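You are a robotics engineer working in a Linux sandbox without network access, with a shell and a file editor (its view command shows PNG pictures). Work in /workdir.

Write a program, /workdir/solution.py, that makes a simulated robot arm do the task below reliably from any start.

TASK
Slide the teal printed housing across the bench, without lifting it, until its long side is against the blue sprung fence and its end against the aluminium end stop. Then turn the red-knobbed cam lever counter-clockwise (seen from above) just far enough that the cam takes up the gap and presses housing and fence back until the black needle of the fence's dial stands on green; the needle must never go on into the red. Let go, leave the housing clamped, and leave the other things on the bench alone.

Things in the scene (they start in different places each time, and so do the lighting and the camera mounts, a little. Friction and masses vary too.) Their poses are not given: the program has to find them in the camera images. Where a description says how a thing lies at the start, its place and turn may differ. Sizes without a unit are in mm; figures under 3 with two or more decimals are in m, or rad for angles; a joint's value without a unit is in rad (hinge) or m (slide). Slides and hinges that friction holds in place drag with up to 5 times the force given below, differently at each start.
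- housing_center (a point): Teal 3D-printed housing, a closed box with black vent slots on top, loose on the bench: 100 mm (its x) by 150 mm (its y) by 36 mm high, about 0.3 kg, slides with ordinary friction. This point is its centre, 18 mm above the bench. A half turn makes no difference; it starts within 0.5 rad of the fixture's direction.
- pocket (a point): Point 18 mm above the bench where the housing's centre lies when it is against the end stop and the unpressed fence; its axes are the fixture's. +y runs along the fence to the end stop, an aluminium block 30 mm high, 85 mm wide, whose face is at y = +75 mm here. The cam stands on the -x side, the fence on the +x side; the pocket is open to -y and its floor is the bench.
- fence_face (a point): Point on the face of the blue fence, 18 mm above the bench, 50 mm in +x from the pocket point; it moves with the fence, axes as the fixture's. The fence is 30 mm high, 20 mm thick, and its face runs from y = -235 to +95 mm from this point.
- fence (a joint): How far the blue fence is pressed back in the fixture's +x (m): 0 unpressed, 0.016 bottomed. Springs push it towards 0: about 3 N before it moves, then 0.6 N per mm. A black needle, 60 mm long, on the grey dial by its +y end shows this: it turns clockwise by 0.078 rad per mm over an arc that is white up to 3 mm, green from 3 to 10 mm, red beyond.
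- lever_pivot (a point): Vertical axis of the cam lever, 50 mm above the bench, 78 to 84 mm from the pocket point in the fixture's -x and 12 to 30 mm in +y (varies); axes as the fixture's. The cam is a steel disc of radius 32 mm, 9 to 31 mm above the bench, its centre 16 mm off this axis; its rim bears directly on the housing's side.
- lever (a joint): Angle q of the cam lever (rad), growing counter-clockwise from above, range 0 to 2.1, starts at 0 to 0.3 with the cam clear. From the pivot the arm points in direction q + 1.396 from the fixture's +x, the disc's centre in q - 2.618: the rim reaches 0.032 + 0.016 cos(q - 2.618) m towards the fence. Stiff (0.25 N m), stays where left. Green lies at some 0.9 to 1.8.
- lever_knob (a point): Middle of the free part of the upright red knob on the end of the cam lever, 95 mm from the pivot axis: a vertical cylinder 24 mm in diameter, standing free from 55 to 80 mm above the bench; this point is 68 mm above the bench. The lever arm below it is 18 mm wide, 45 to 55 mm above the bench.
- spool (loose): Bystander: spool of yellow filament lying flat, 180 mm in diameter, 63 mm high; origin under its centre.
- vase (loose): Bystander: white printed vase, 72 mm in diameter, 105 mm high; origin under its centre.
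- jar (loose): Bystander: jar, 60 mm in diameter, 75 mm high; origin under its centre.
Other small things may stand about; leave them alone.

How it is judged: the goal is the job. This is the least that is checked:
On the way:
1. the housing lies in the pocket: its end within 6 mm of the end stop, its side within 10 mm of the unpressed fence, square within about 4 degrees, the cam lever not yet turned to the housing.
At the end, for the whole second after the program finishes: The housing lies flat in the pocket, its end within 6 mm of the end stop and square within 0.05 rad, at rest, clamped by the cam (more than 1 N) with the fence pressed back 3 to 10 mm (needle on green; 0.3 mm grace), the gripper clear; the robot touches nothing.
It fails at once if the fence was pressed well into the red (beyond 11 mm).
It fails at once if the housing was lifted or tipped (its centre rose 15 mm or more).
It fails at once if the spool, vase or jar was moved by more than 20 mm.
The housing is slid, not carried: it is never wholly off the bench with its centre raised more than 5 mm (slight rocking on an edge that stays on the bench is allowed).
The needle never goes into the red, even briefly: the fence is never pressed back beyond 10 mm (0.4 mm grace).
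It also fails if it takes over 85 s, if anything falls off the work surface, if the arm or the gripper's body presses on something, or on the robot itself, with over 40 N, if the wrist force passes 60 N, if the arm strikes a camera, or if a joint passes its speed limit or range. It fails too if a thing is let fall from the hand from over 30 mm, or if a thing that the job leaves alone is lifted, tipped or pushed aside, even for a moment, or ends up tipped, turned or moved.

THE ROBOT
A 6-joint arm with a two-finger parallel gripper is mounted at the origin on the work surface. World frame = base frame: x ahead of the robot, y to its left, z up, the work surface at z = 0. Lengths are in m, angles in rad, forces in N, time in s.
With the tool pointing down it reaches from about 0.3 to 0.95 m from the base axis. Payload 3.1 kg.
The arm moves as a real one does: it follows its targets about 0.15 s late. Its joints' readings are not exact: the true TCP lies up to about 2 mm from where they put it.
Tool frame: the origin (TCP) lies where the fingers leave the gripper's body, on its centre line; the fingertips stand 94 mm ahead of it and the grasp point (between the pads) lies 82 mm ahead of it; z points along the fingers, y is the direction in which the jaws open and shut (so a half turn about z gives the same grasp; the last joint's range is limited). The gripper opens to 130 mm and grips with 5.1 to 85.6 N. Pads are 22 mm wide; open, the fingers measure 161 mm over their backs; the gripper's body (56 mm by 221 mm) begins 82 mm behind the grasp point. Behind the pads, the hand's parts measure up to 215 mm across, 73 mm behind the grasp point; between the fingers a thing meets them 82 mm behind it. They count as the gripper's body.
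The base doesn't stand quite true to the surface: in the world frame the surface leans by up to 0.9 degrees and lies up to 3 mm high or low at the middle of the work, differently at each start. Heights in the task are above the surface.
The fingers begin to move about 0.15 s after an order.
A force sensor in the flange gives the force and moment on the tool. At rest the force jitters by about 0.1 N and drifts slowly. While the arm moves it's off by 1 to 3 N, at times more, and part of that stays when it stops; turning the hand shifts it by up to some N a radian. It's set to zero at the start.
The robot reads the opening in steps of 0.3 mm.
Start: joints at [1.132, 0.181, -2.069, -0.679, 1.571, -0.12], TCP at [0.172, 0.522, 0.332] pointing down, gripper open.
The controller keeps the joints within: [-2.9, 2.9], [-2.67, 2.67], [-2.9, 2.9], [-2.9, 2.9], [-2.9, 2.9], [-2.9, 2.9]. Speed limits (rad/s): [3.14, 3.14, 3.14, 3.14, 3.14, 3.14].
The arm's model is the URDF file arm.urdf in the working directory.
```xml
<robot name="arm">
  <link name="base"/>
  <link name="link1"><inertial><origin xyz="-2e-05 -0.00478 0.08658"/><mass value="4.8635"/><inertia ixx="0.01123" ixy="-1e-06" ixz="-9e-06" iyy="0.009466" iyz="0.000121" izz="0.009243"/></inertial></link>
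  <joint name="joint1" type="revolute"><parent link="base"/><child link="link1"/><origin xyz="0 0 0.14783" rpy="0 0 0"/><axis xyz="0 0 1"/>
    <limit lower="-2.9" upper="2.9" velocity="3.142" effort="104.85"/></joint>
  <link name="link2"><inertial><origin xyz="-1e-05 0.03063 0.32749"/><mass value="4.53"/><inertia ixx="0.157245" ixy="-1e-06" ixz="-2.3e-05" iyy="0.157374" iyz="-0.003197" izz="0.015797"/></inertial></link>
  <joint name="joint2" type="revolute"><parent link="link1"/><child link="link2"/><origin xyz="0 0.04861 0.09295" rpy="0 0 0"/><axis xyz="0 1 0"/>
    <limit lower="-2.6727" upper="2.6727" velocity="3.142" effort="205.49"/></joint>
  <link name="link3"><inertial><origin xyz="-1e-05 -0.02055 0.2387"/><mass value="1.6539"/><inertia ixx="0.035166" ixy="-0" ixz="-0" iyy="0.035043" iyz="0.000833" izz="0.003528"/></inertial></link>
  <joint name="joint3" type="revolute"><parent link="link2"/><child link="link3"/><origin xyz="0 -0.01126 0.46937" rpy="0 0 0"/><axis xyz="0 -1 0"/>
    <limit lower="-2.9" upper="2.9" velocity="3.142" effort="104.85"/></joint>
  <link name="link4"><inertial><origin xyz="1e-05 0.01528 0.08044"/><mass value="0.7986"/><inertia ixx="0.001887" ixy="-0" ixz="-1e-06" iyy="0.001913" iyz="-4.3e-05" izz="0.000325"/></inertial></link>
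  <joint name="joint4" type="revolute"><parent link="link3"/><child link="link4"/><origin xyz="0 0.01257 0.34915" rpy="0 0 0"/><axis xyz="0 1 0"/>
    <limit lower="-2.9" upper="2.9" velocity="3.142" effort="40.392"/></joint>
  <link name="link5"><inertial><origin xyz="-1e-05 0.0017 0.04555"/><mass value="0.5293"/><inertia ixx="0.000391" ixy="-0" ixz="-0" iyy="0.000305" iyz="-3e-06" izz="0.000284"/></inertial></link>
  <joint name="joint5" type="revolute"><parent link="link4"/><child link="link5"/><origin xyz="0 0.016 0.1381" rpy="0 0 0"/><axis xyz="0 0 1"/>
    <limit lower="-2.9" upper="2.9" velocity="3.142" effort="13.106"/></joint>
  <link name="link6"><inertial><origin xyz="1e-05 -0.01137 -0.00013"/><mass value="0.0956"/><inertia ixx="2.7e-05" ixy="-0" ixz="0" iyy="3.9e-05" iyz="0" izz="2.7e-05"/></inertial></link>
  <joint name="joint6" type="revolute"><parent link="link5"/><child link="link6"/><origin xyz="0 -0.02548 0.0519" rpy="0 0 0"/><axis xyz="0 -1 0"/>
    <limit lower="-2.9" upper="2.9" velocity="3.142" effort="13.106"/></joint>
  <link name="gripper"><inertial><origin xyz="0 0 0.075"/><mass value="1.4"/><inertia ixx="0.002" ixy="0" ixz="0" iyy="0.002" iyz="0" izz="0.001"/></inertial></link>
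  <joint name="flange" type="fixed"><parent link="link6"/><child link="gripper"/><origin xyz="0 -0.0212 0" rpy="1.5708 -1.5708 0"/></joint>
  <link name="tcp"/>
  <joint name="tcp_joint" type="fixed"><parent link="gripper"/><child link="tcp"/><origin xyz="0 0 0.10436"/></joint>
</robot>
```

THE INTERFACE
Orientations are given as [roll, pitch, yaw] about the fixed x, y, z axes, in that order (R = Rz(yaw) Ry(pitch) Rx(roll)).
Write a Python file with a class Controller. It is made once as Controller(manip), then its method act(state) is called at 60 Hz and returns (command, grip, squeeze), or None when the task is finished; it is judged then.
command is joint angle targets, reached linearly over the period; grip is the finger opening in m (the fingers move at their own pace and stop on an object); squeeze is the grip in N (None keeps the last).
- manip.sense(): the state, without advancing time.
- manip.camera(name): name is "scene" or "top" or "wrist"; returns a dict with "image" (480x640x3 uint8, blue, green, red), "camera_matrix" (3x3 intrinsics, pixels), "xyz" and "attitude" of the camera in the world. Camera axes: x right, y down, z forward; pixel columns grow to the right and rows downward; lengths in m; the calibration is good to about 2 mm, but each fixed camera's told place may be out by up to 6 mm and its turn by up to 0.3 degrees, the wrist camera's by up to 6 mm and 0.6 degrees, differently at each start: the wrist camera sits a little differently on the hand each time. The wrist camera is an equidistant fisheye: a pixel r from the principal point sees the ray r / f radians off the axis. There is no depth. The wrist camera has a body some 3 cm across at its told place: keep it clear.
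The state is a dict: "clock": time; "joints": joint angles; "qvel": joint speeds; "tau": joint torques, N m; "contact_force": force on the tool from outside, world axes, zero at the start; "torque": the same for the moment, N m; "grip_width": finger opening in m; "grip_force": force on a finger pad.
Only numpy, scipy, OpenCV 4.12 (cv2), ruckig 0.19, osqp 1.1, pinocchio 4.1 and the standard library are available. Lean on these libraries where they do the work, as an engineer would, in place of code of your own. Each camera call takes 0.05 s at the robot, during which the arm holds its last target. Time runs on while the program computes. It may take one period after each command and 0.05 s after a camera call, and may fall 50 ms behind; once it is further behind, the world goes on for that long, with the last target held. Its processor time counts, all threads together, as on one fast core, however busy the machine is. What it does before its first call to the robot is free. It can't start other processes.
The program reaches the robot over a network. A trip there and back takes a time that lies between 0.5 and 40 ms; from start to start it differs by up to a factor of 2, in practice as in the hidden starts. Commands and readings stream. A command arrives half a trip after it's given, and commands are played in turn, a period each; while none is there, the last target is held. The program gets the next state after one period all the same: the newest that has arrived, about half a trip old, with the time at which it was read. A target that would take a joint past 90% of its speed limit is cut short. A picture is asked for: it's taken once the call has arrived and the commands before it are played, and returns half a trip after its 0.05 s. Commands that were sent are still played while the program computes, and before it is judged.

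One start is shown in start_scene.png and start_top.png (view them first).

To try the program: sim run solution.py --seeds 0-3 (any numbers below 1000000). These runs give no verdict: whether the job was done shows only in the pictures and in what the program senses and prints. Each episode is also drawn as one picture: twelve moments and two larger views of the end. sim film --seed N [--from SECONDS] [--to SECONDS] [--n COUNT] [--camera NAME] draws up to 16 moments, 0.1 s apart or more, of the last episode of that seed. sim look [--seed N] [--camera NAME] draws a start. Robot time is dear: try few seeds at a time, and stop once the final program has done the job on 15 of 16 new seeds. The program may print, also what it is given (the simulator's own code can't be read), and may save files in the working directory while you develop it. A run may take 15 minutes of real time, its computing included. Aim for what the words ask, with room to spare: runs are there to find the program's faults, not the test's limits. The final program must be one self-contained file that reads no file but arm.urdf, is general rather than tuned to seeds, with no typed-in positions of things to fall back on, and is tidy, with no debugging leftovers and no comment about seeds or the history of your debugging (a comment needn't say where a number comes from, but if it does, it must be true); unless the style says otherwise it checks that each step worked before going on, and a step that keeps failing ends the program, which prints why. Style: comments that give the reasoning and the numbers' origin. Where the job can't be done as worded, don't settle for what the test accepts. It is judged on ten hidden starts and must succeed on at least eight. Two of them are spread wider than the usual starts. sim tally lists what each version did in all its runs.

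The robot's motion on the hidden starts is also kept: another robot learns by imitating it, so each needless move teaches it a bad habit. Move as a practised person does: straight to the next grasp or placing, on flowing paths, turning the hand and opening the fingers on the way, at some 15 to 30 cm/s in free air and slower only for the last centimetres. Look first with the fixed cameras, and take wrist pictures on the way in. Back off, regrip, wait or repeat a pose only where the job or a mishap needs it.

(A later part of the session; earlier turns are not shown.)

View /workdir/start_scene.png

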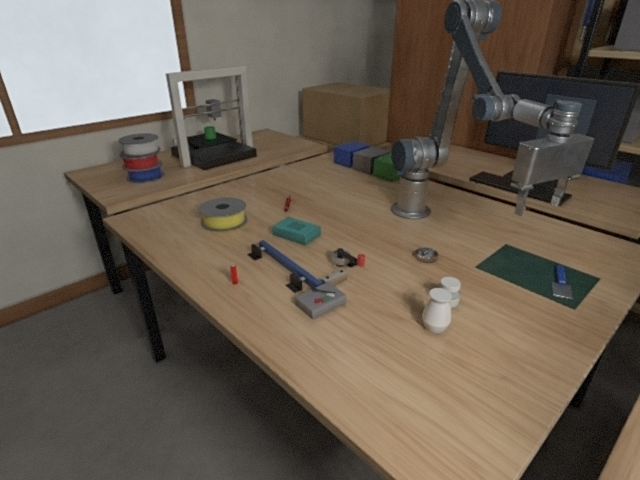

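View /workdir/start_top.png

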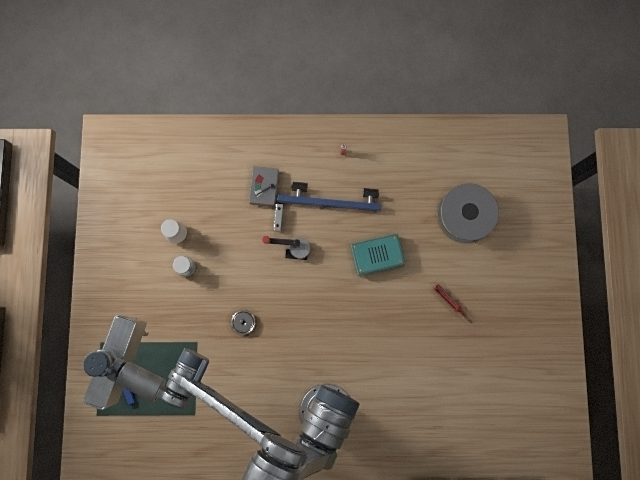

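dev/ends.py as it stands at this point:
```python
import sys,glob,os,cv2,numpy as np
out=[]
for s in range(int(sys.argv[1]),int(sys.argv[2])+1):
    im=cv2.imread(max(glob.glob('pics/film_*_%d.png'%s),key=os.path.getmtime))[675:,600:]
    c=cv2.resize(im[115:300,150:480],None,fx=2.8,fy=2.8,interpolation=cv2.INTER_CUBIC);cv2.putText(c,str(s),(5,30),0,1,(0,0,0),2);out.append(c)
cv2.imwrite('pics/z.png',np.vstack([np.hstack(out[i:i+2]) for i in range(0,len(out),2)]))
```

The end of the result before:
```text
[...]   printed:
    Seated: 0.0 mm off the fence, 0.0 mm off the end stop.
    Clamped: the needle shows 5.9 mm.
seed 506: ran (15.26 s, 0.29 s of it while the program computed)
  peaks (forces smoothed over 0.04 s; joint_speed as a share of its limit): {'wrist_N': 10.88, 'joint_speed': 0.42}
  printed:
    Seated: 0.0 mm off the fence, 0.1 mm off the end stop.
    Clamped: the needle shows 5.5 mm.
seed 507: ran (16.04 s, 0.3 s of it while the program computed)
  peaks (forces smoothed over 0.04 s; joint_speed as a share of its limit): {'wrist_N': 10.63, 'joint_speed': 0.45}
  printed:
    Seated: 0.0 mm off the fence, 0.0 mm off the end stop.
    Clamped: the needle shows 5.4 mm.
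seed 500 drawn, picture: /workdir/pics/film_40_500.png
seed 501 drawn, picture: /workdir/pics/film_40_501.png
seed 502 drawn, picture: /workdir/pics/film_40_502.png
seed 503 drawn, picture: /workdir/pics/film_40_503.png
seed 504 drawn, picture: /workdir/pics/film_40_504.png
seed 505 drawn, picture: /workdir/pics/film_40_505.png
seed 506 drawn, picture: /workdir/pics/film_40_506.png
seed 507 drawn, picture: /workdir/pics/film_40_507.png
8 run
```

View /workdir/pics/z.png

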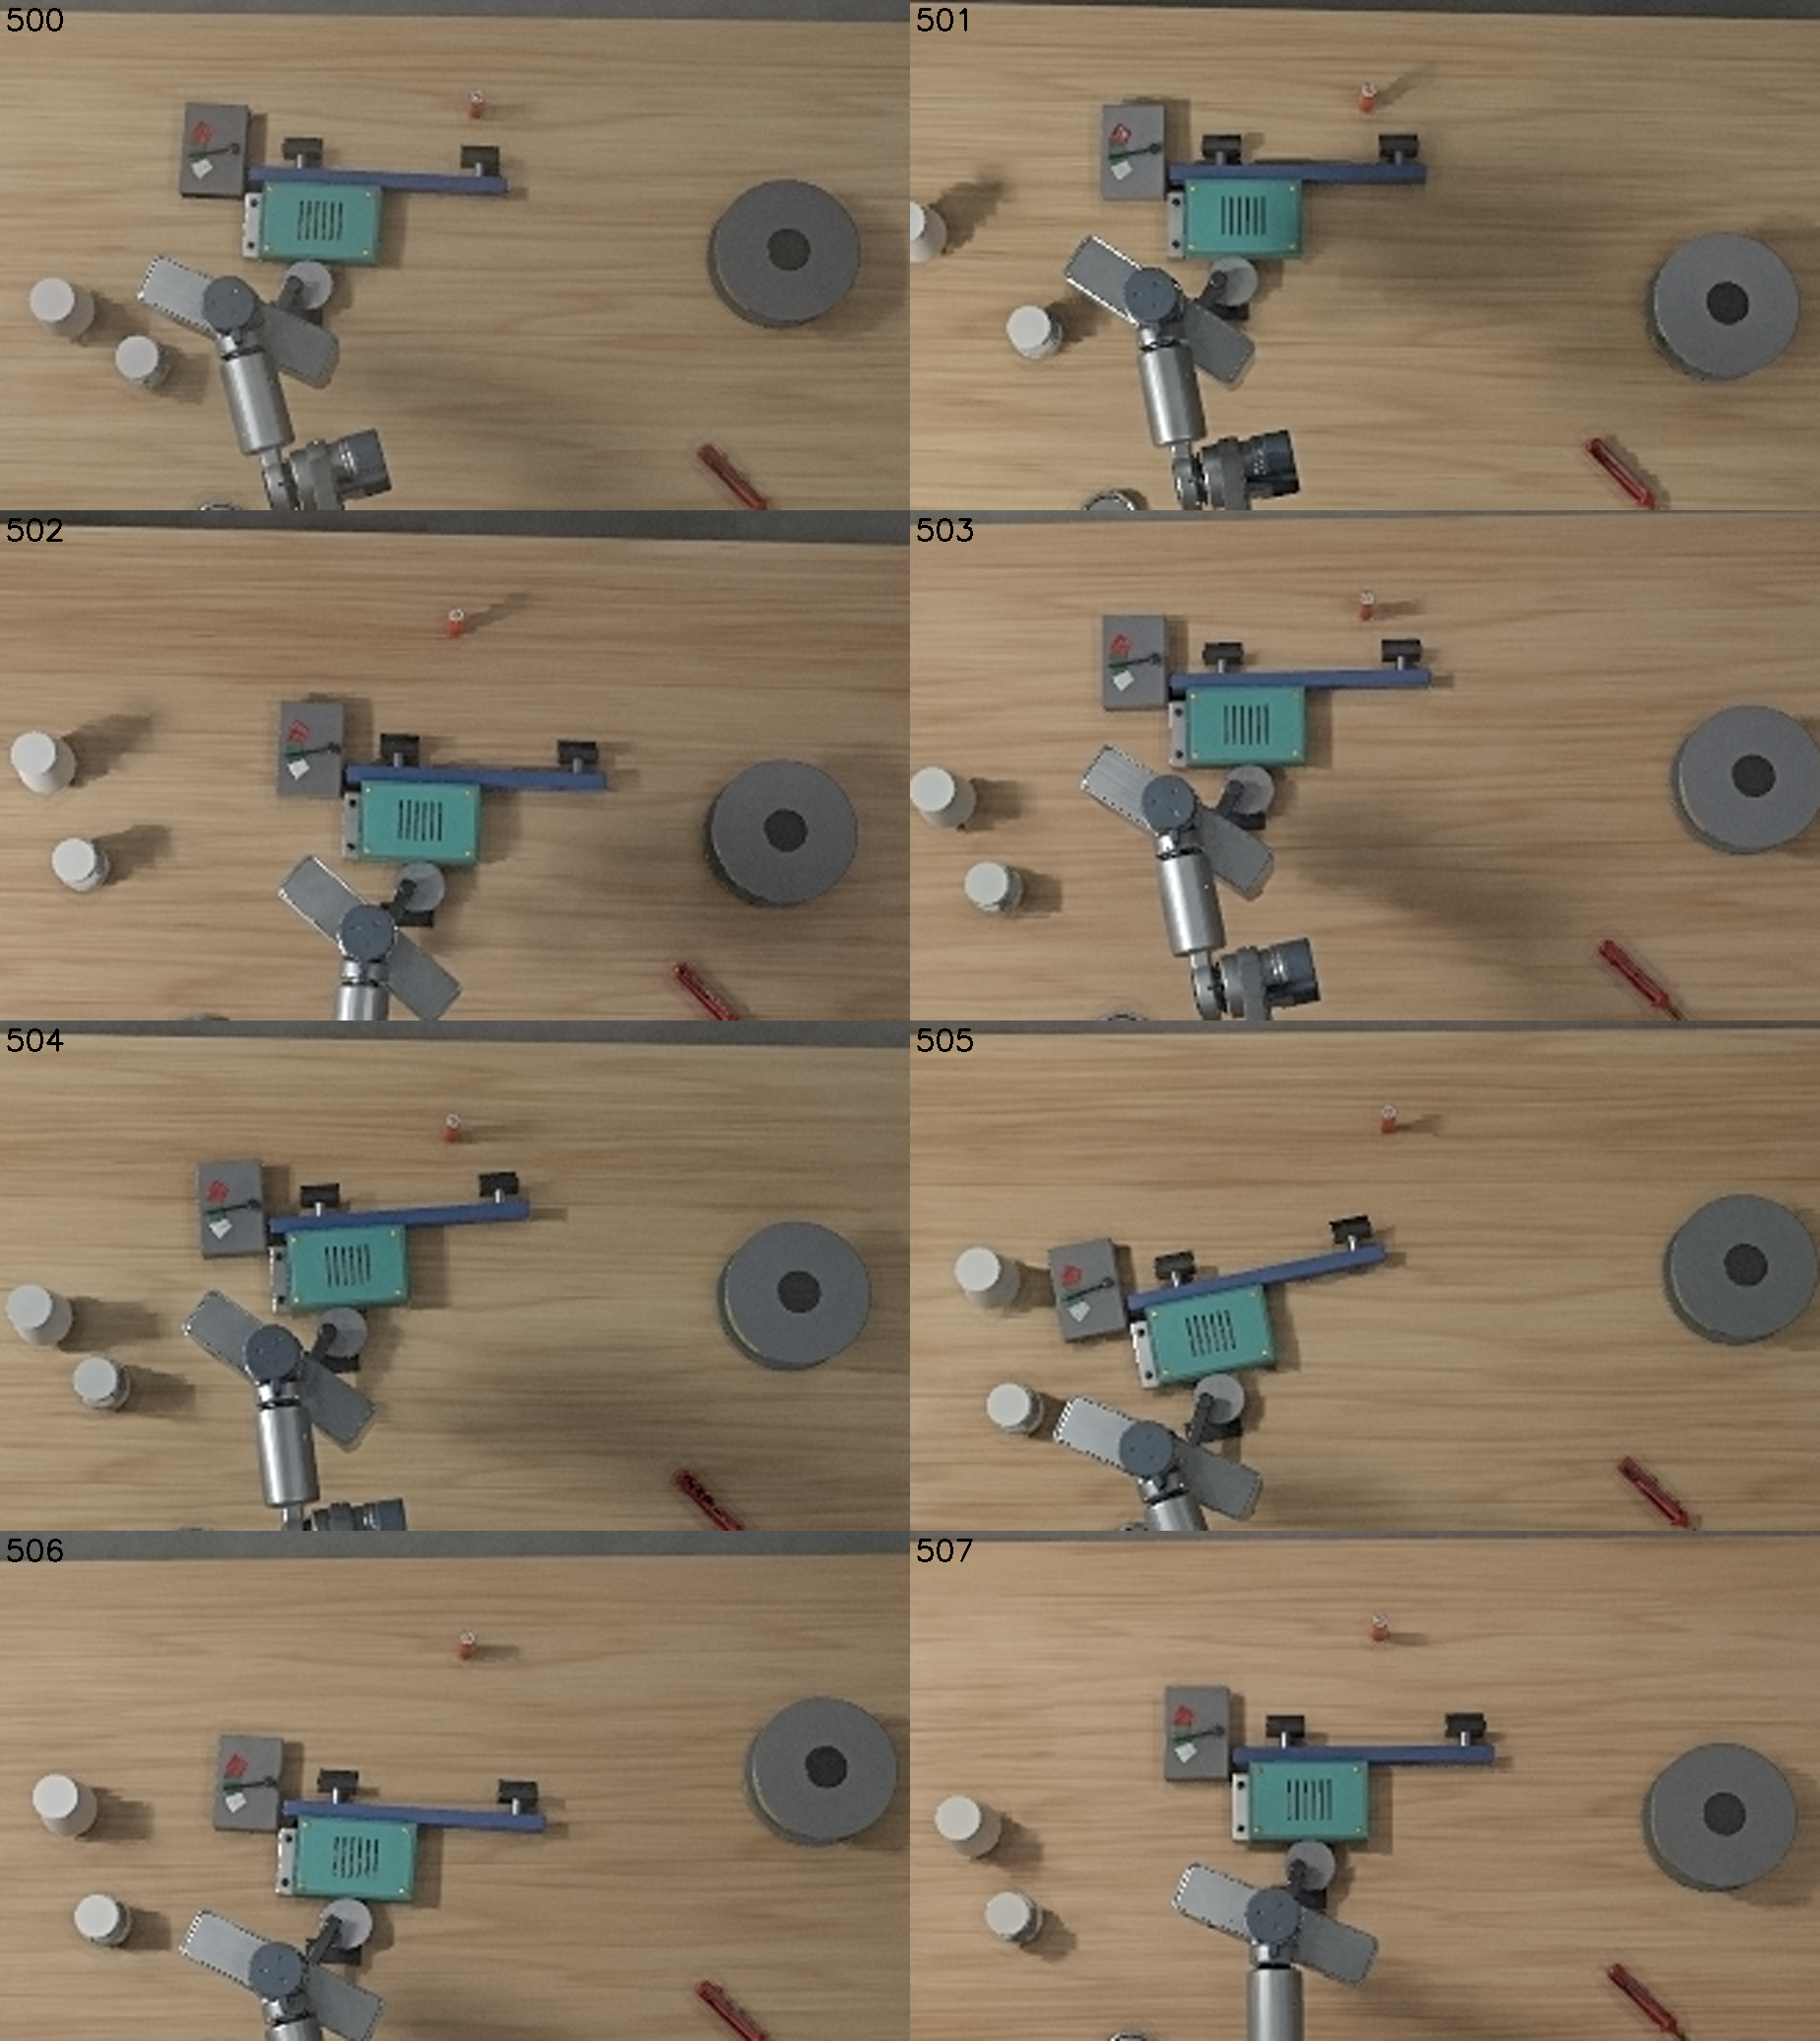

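```bash
cd /workdir; sim run solution.py --seeds 508-515 | grep -v drawn; python dev/ends.py 508 515; sim film --seed 510 --from 4.6 --to 10.2 --n 12 --camera wrist | tee /tmp/o; cp $(grep -o '/workdir/pics/[^ ]*png' /tmp/o) pics/f.png; sim tally solution.py; grep -n -i -E "seed|debug|pickle" solution.py
```

View /workdir/pics/z.png

View /workdir/pics/f.png

```text
seed 508: ran (15.84 s, 0.3 s of it while the program computed)
  peaks (forces smoothed over 0.04 s; joint_speed as a share of its limit): {'wrist_N': 13.04, 'joint_speed': 0.42}
  printed:
    Seated: 0.4 mm off the fence, 0.1 mm off the end stop.
    Clamped: the needle shows 6.2 mm.
seed 509: ran (15.54 s, 0.29 s of it while the program computed)
  peaks (forces smoothed over 0.04 s; joint_speed as a share of its limit): {'wrist_N': 10.27, 'joint_speed': 0.43}
  printed:
    Seated: 0.0 mm off the fence, 0.2 mm off the end stop.
    Clamped: the needle shows 5.9 mm.
seed 510: ran (15.25 s, 0.3 s of it while the program computed)
  peaks (forces smoothed over 0.04 s; joint_speed as a share of its limit): {'wrist_N': 22.75, 'joint_speed': 0.42}
  printed:
    Seated: 0.0 mm off the fence, 0.3 mm off the end stop.
    Clamped: the needle shows 5.2 mm.
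seed 511: ran (15.64 s, 0.3 s of it while the program computed)
  peaks (forces smoothed over 0.04 s; joint_speed as a share of its limit): {'wrist_N': 13.1, 'joint_speed': 0.43}
  printed:
    Seated: 0.0 mm off the fence, 1.6 mm off the end stop.
    Clamped: the needle shows 6.4 mm.
seed 512: ran (15.07 s, 0.28 s of it while the program computed)
  peaks (forces smoothed over 0.04 s; joint_speed as a share of its limit): {'wrist_N': 16.08, 'joint_speed': 0.42}
  printed:
    Seated: 0.6 mm off the fence, 1.1 mm off the end stop.
    Clamped: the needle shows 4.9 mm.
seed 513: ran (15.43 s, 0.3 s of it while the program computed)
  peaks (forces smoothed over 0.04 s; joint_speed as a share of its limit): {'wrist_N': 13.52, 'joint_speed': 0.42}
  printed:
    Seated: 0.0 mm off the fence, 0.3 mm off the end stop.
    Clamped: the needle shows 5.8 mm.
seed 514: ran (15.12 s, 0.28 s of it while the program computed)
  peaks (forces smoothed over 0.04 s; joint_speed as a share of its limit): {'wrist_N': 10.88, 'joint_speed': 0.41}
  printed:
    Seated: 0.2 mm off the fence, 0.0 mm off the end stop.
    Clamped: the needle shows 5.9 mm.
seed 515: ran (15.36 s, 0.3 s of it while the program computed)
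  peaks (forces smoothed over 0.04 s; joint_speed as a share of its limit): {'wrist_N': 10.1, 'joint_speed': 0.44}
  printed:
    Seated: 0.0 mm off the fence, 0.4 mm off the end stop.
    Clamped: the needle shows 6.7 mm.
8 run
picture: /workdir/pics/part_0_510.png
version 1, dev/snap.py: 8 runs, on seeds 0-7; peak wrist force 0 N, highest fall 0 mm, largest shift of a thing to be left alone 0 mm
version 2, dev/hover.py: 3 runs, on seeds 0-1,7; peak wrist force 3 N, highest fall 0 mm, largest shift of a thing to be left alone 0 mm
version 3, dev/logged.py: 1 runs, on seeds 1; peak wrist force 25 N, highest fall 0 mm, largest shift of a thing to be left alone 0 mm
version 4, dev/logged.py: 7 runs, on seeds 1-7; peak wrist force 14 N, highest fall 0 mm, largest shift of a thing to be left alone 0 mm
version 5, dev/logged.py: 6 runs, on seeds 114-116,129,132,134; peak wrist force 17 N, highest fall 0 mm, largest shift of a thing to be left alone 0 mm
version 6, dev/logged.py: 4 runs, on seeds 0,4,7,114; peak wrist force 18 N, highest fall 0 mm, largest shift of a thing to be left alone 0 mm
version 7, dev/logged.py: 1 runs, on seeds 5; peak wrist force 11 N, highest fall 0 mm, largest shift of a thing to be left alone 0 mm
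version 8, dev/logged.py: 1 runs, on seeds 6; peak wrist force 11 N, highest fall 0 mm, largest shift of a thing to be left alone 0 mm
version 9, dev/logged.py: 1 runs, on seeds 1; peak wrist force 2 N, highest fall 0 mm, largest shift of a thing to be left alone 0 mm
version 10, solution.py as it stands: 16 runs, on seeds 500-515; peak wrist force 23 N, highest fall 0 mm, largest shift of a thing to be left alone 0 mm
```

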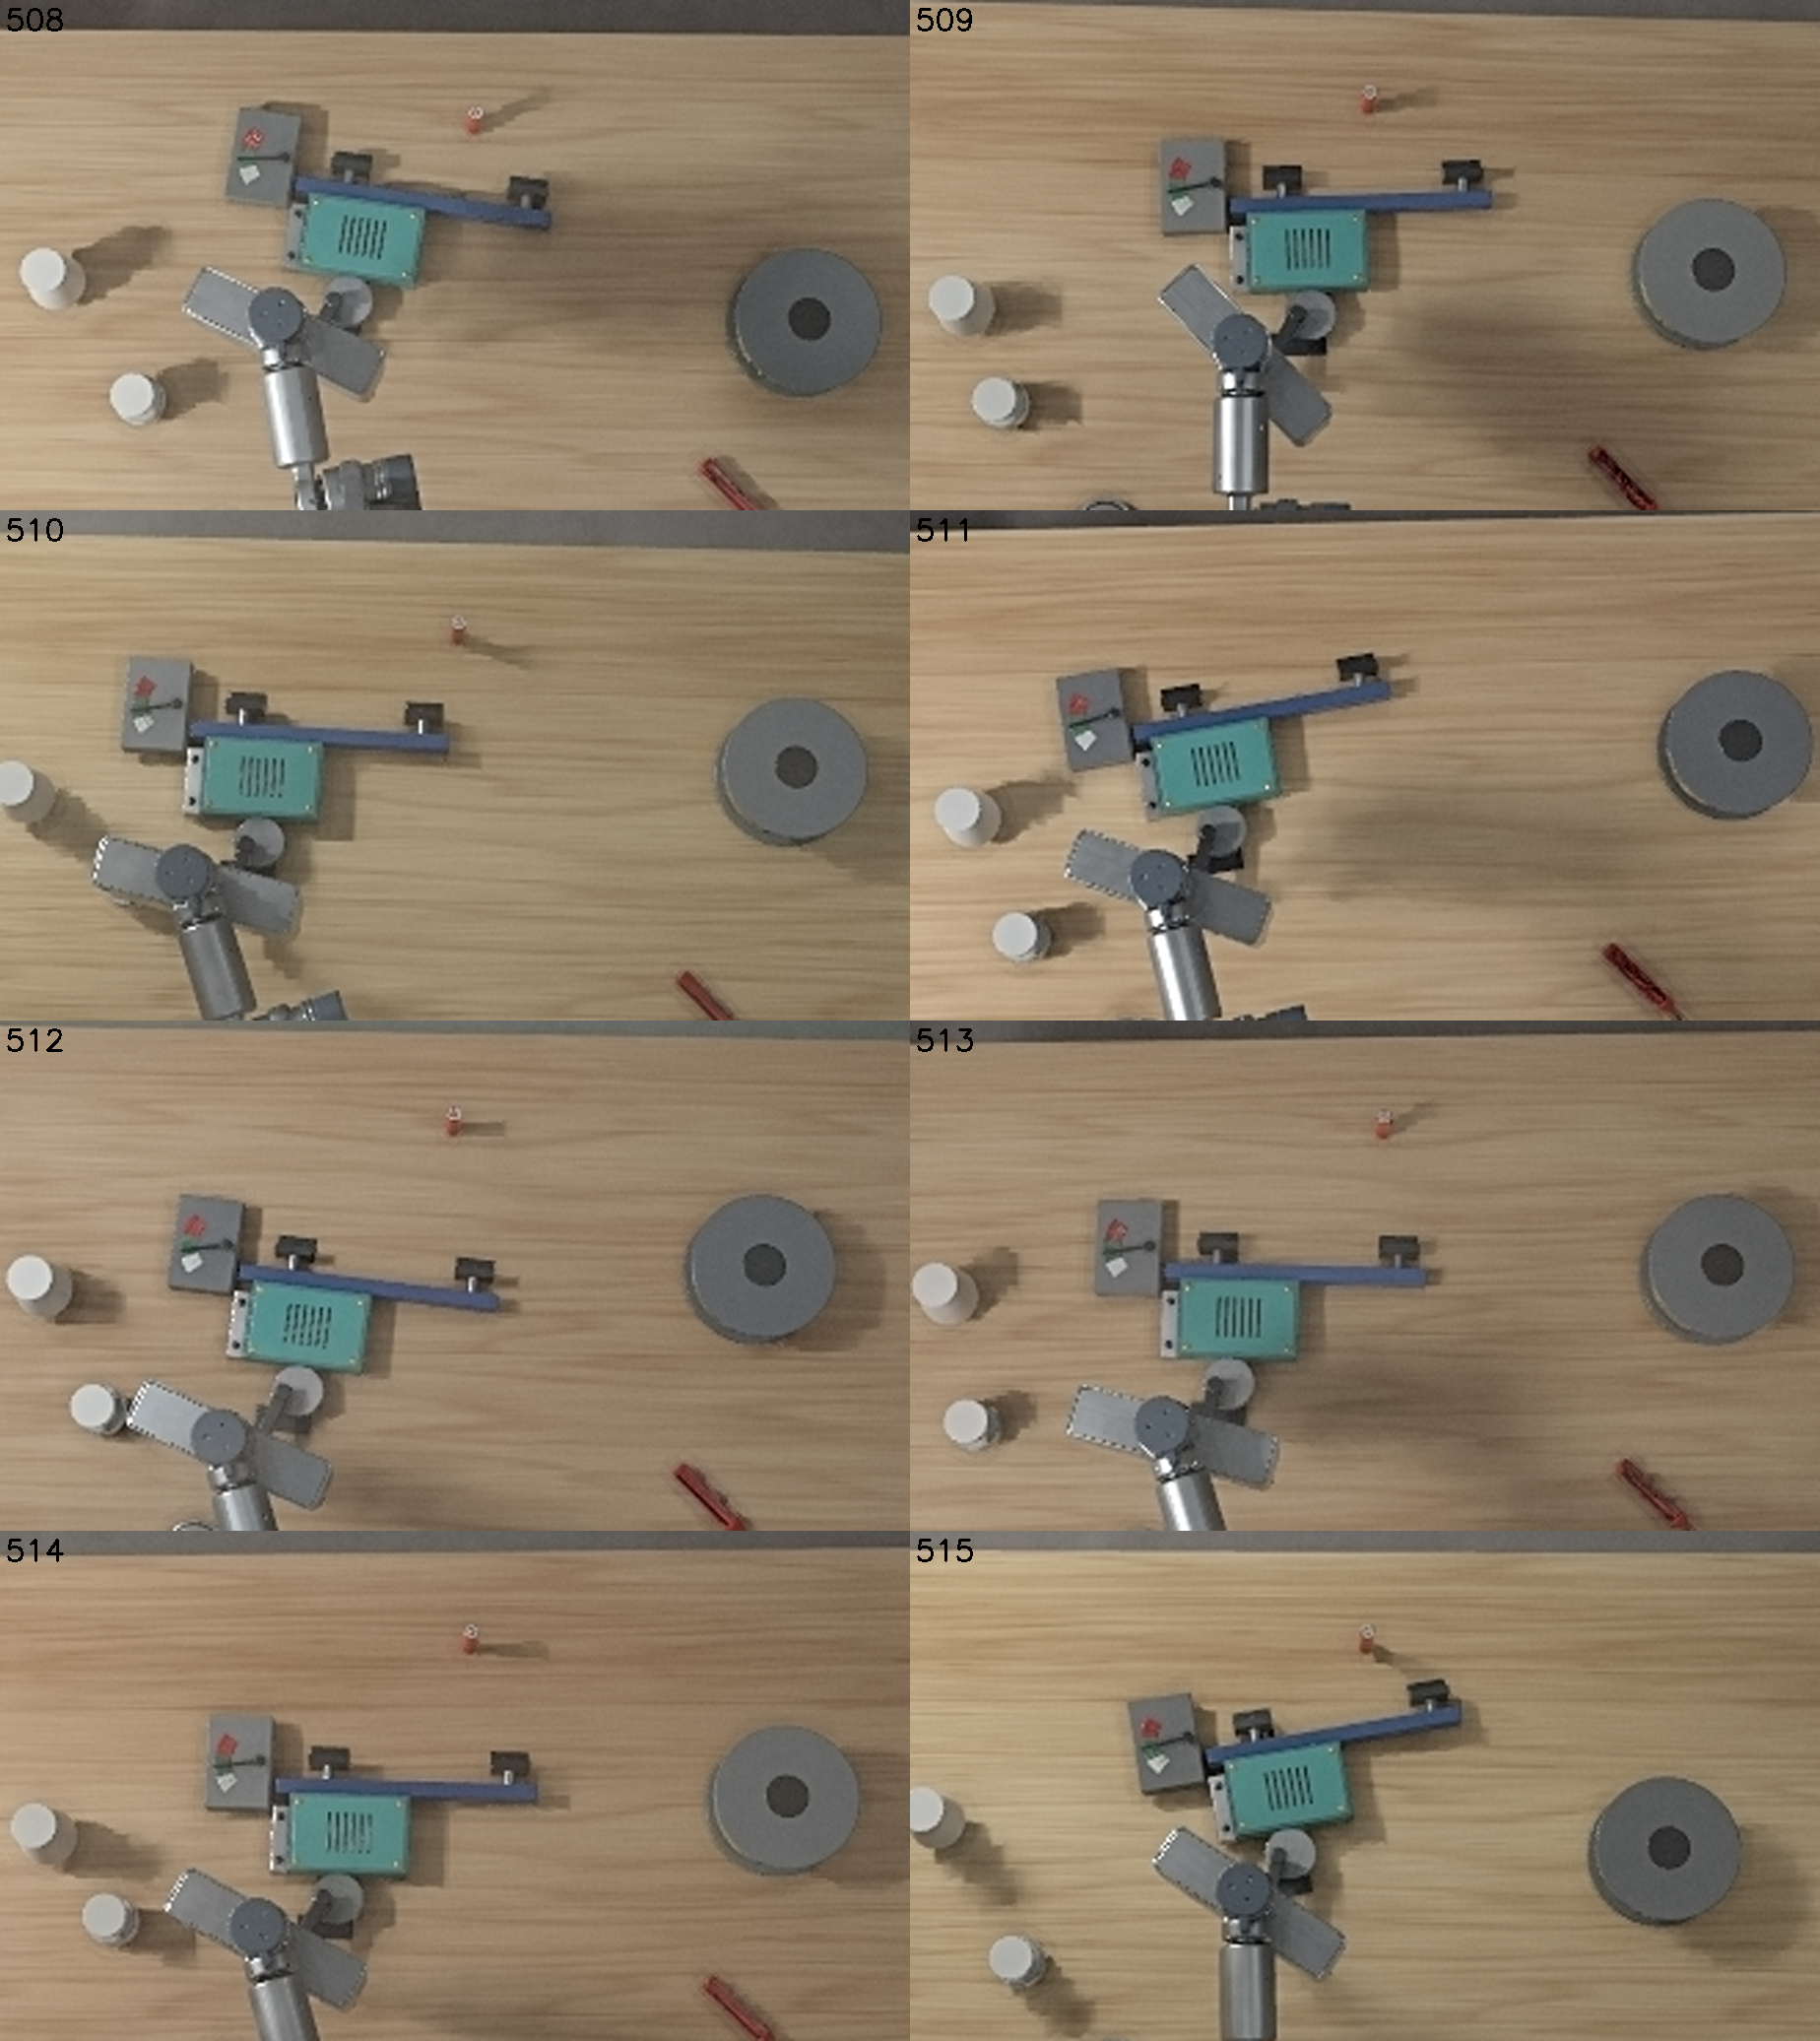

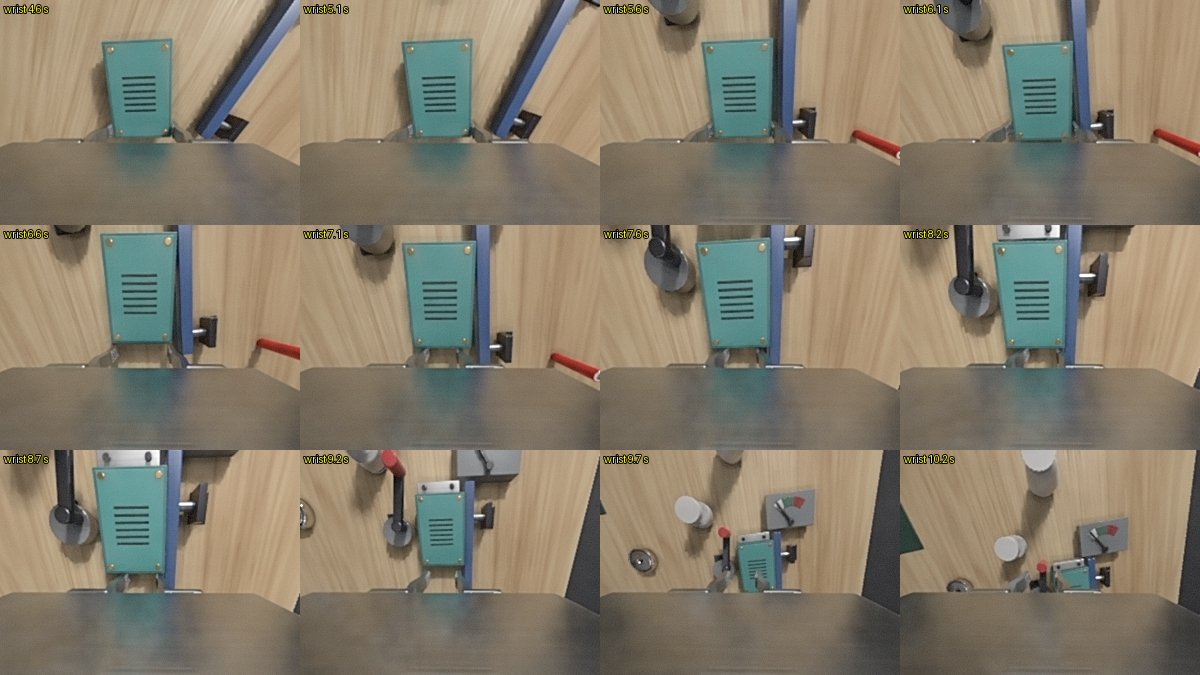

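```bash
cd /workdir; sim film --seed 510 --from 10.6 --to 13.9 --n 12 --camera wrist | tee /tmp/o; cp $(grep -o '/workdir/pics/[^ ]*png' /tmp/o) pics/f.png; rm -rf __pycache__
```

View /workdir/pics/f.png

```text
picture: /workdir/pics/part_1_510.png
```

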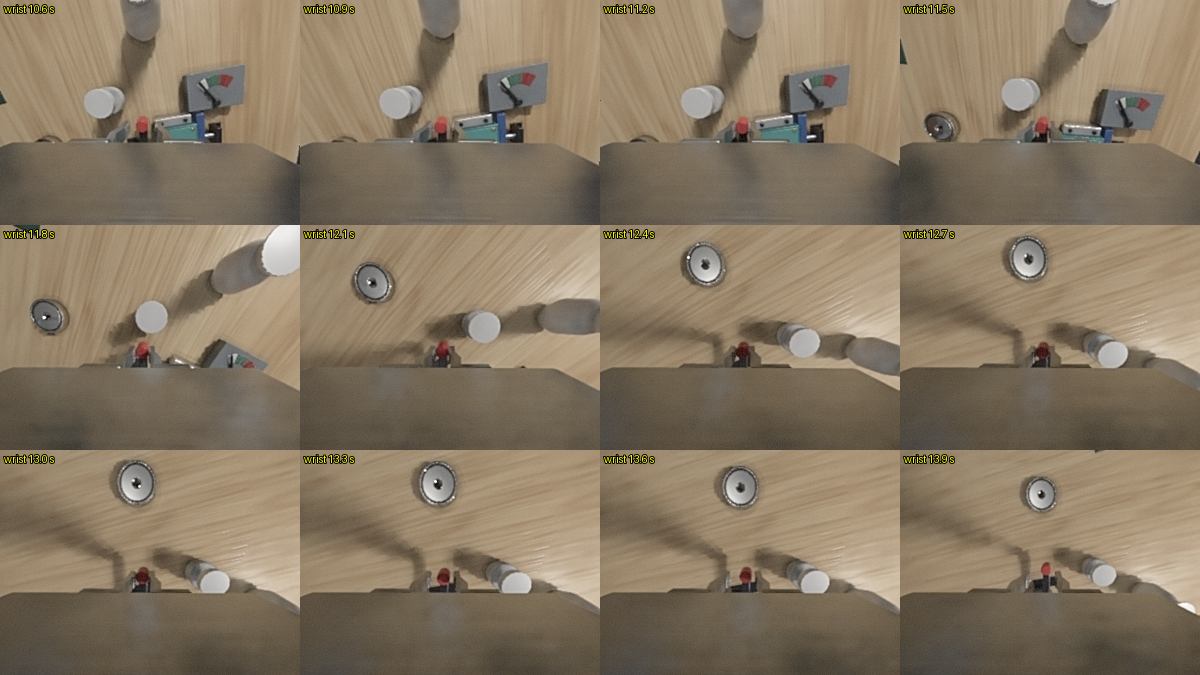

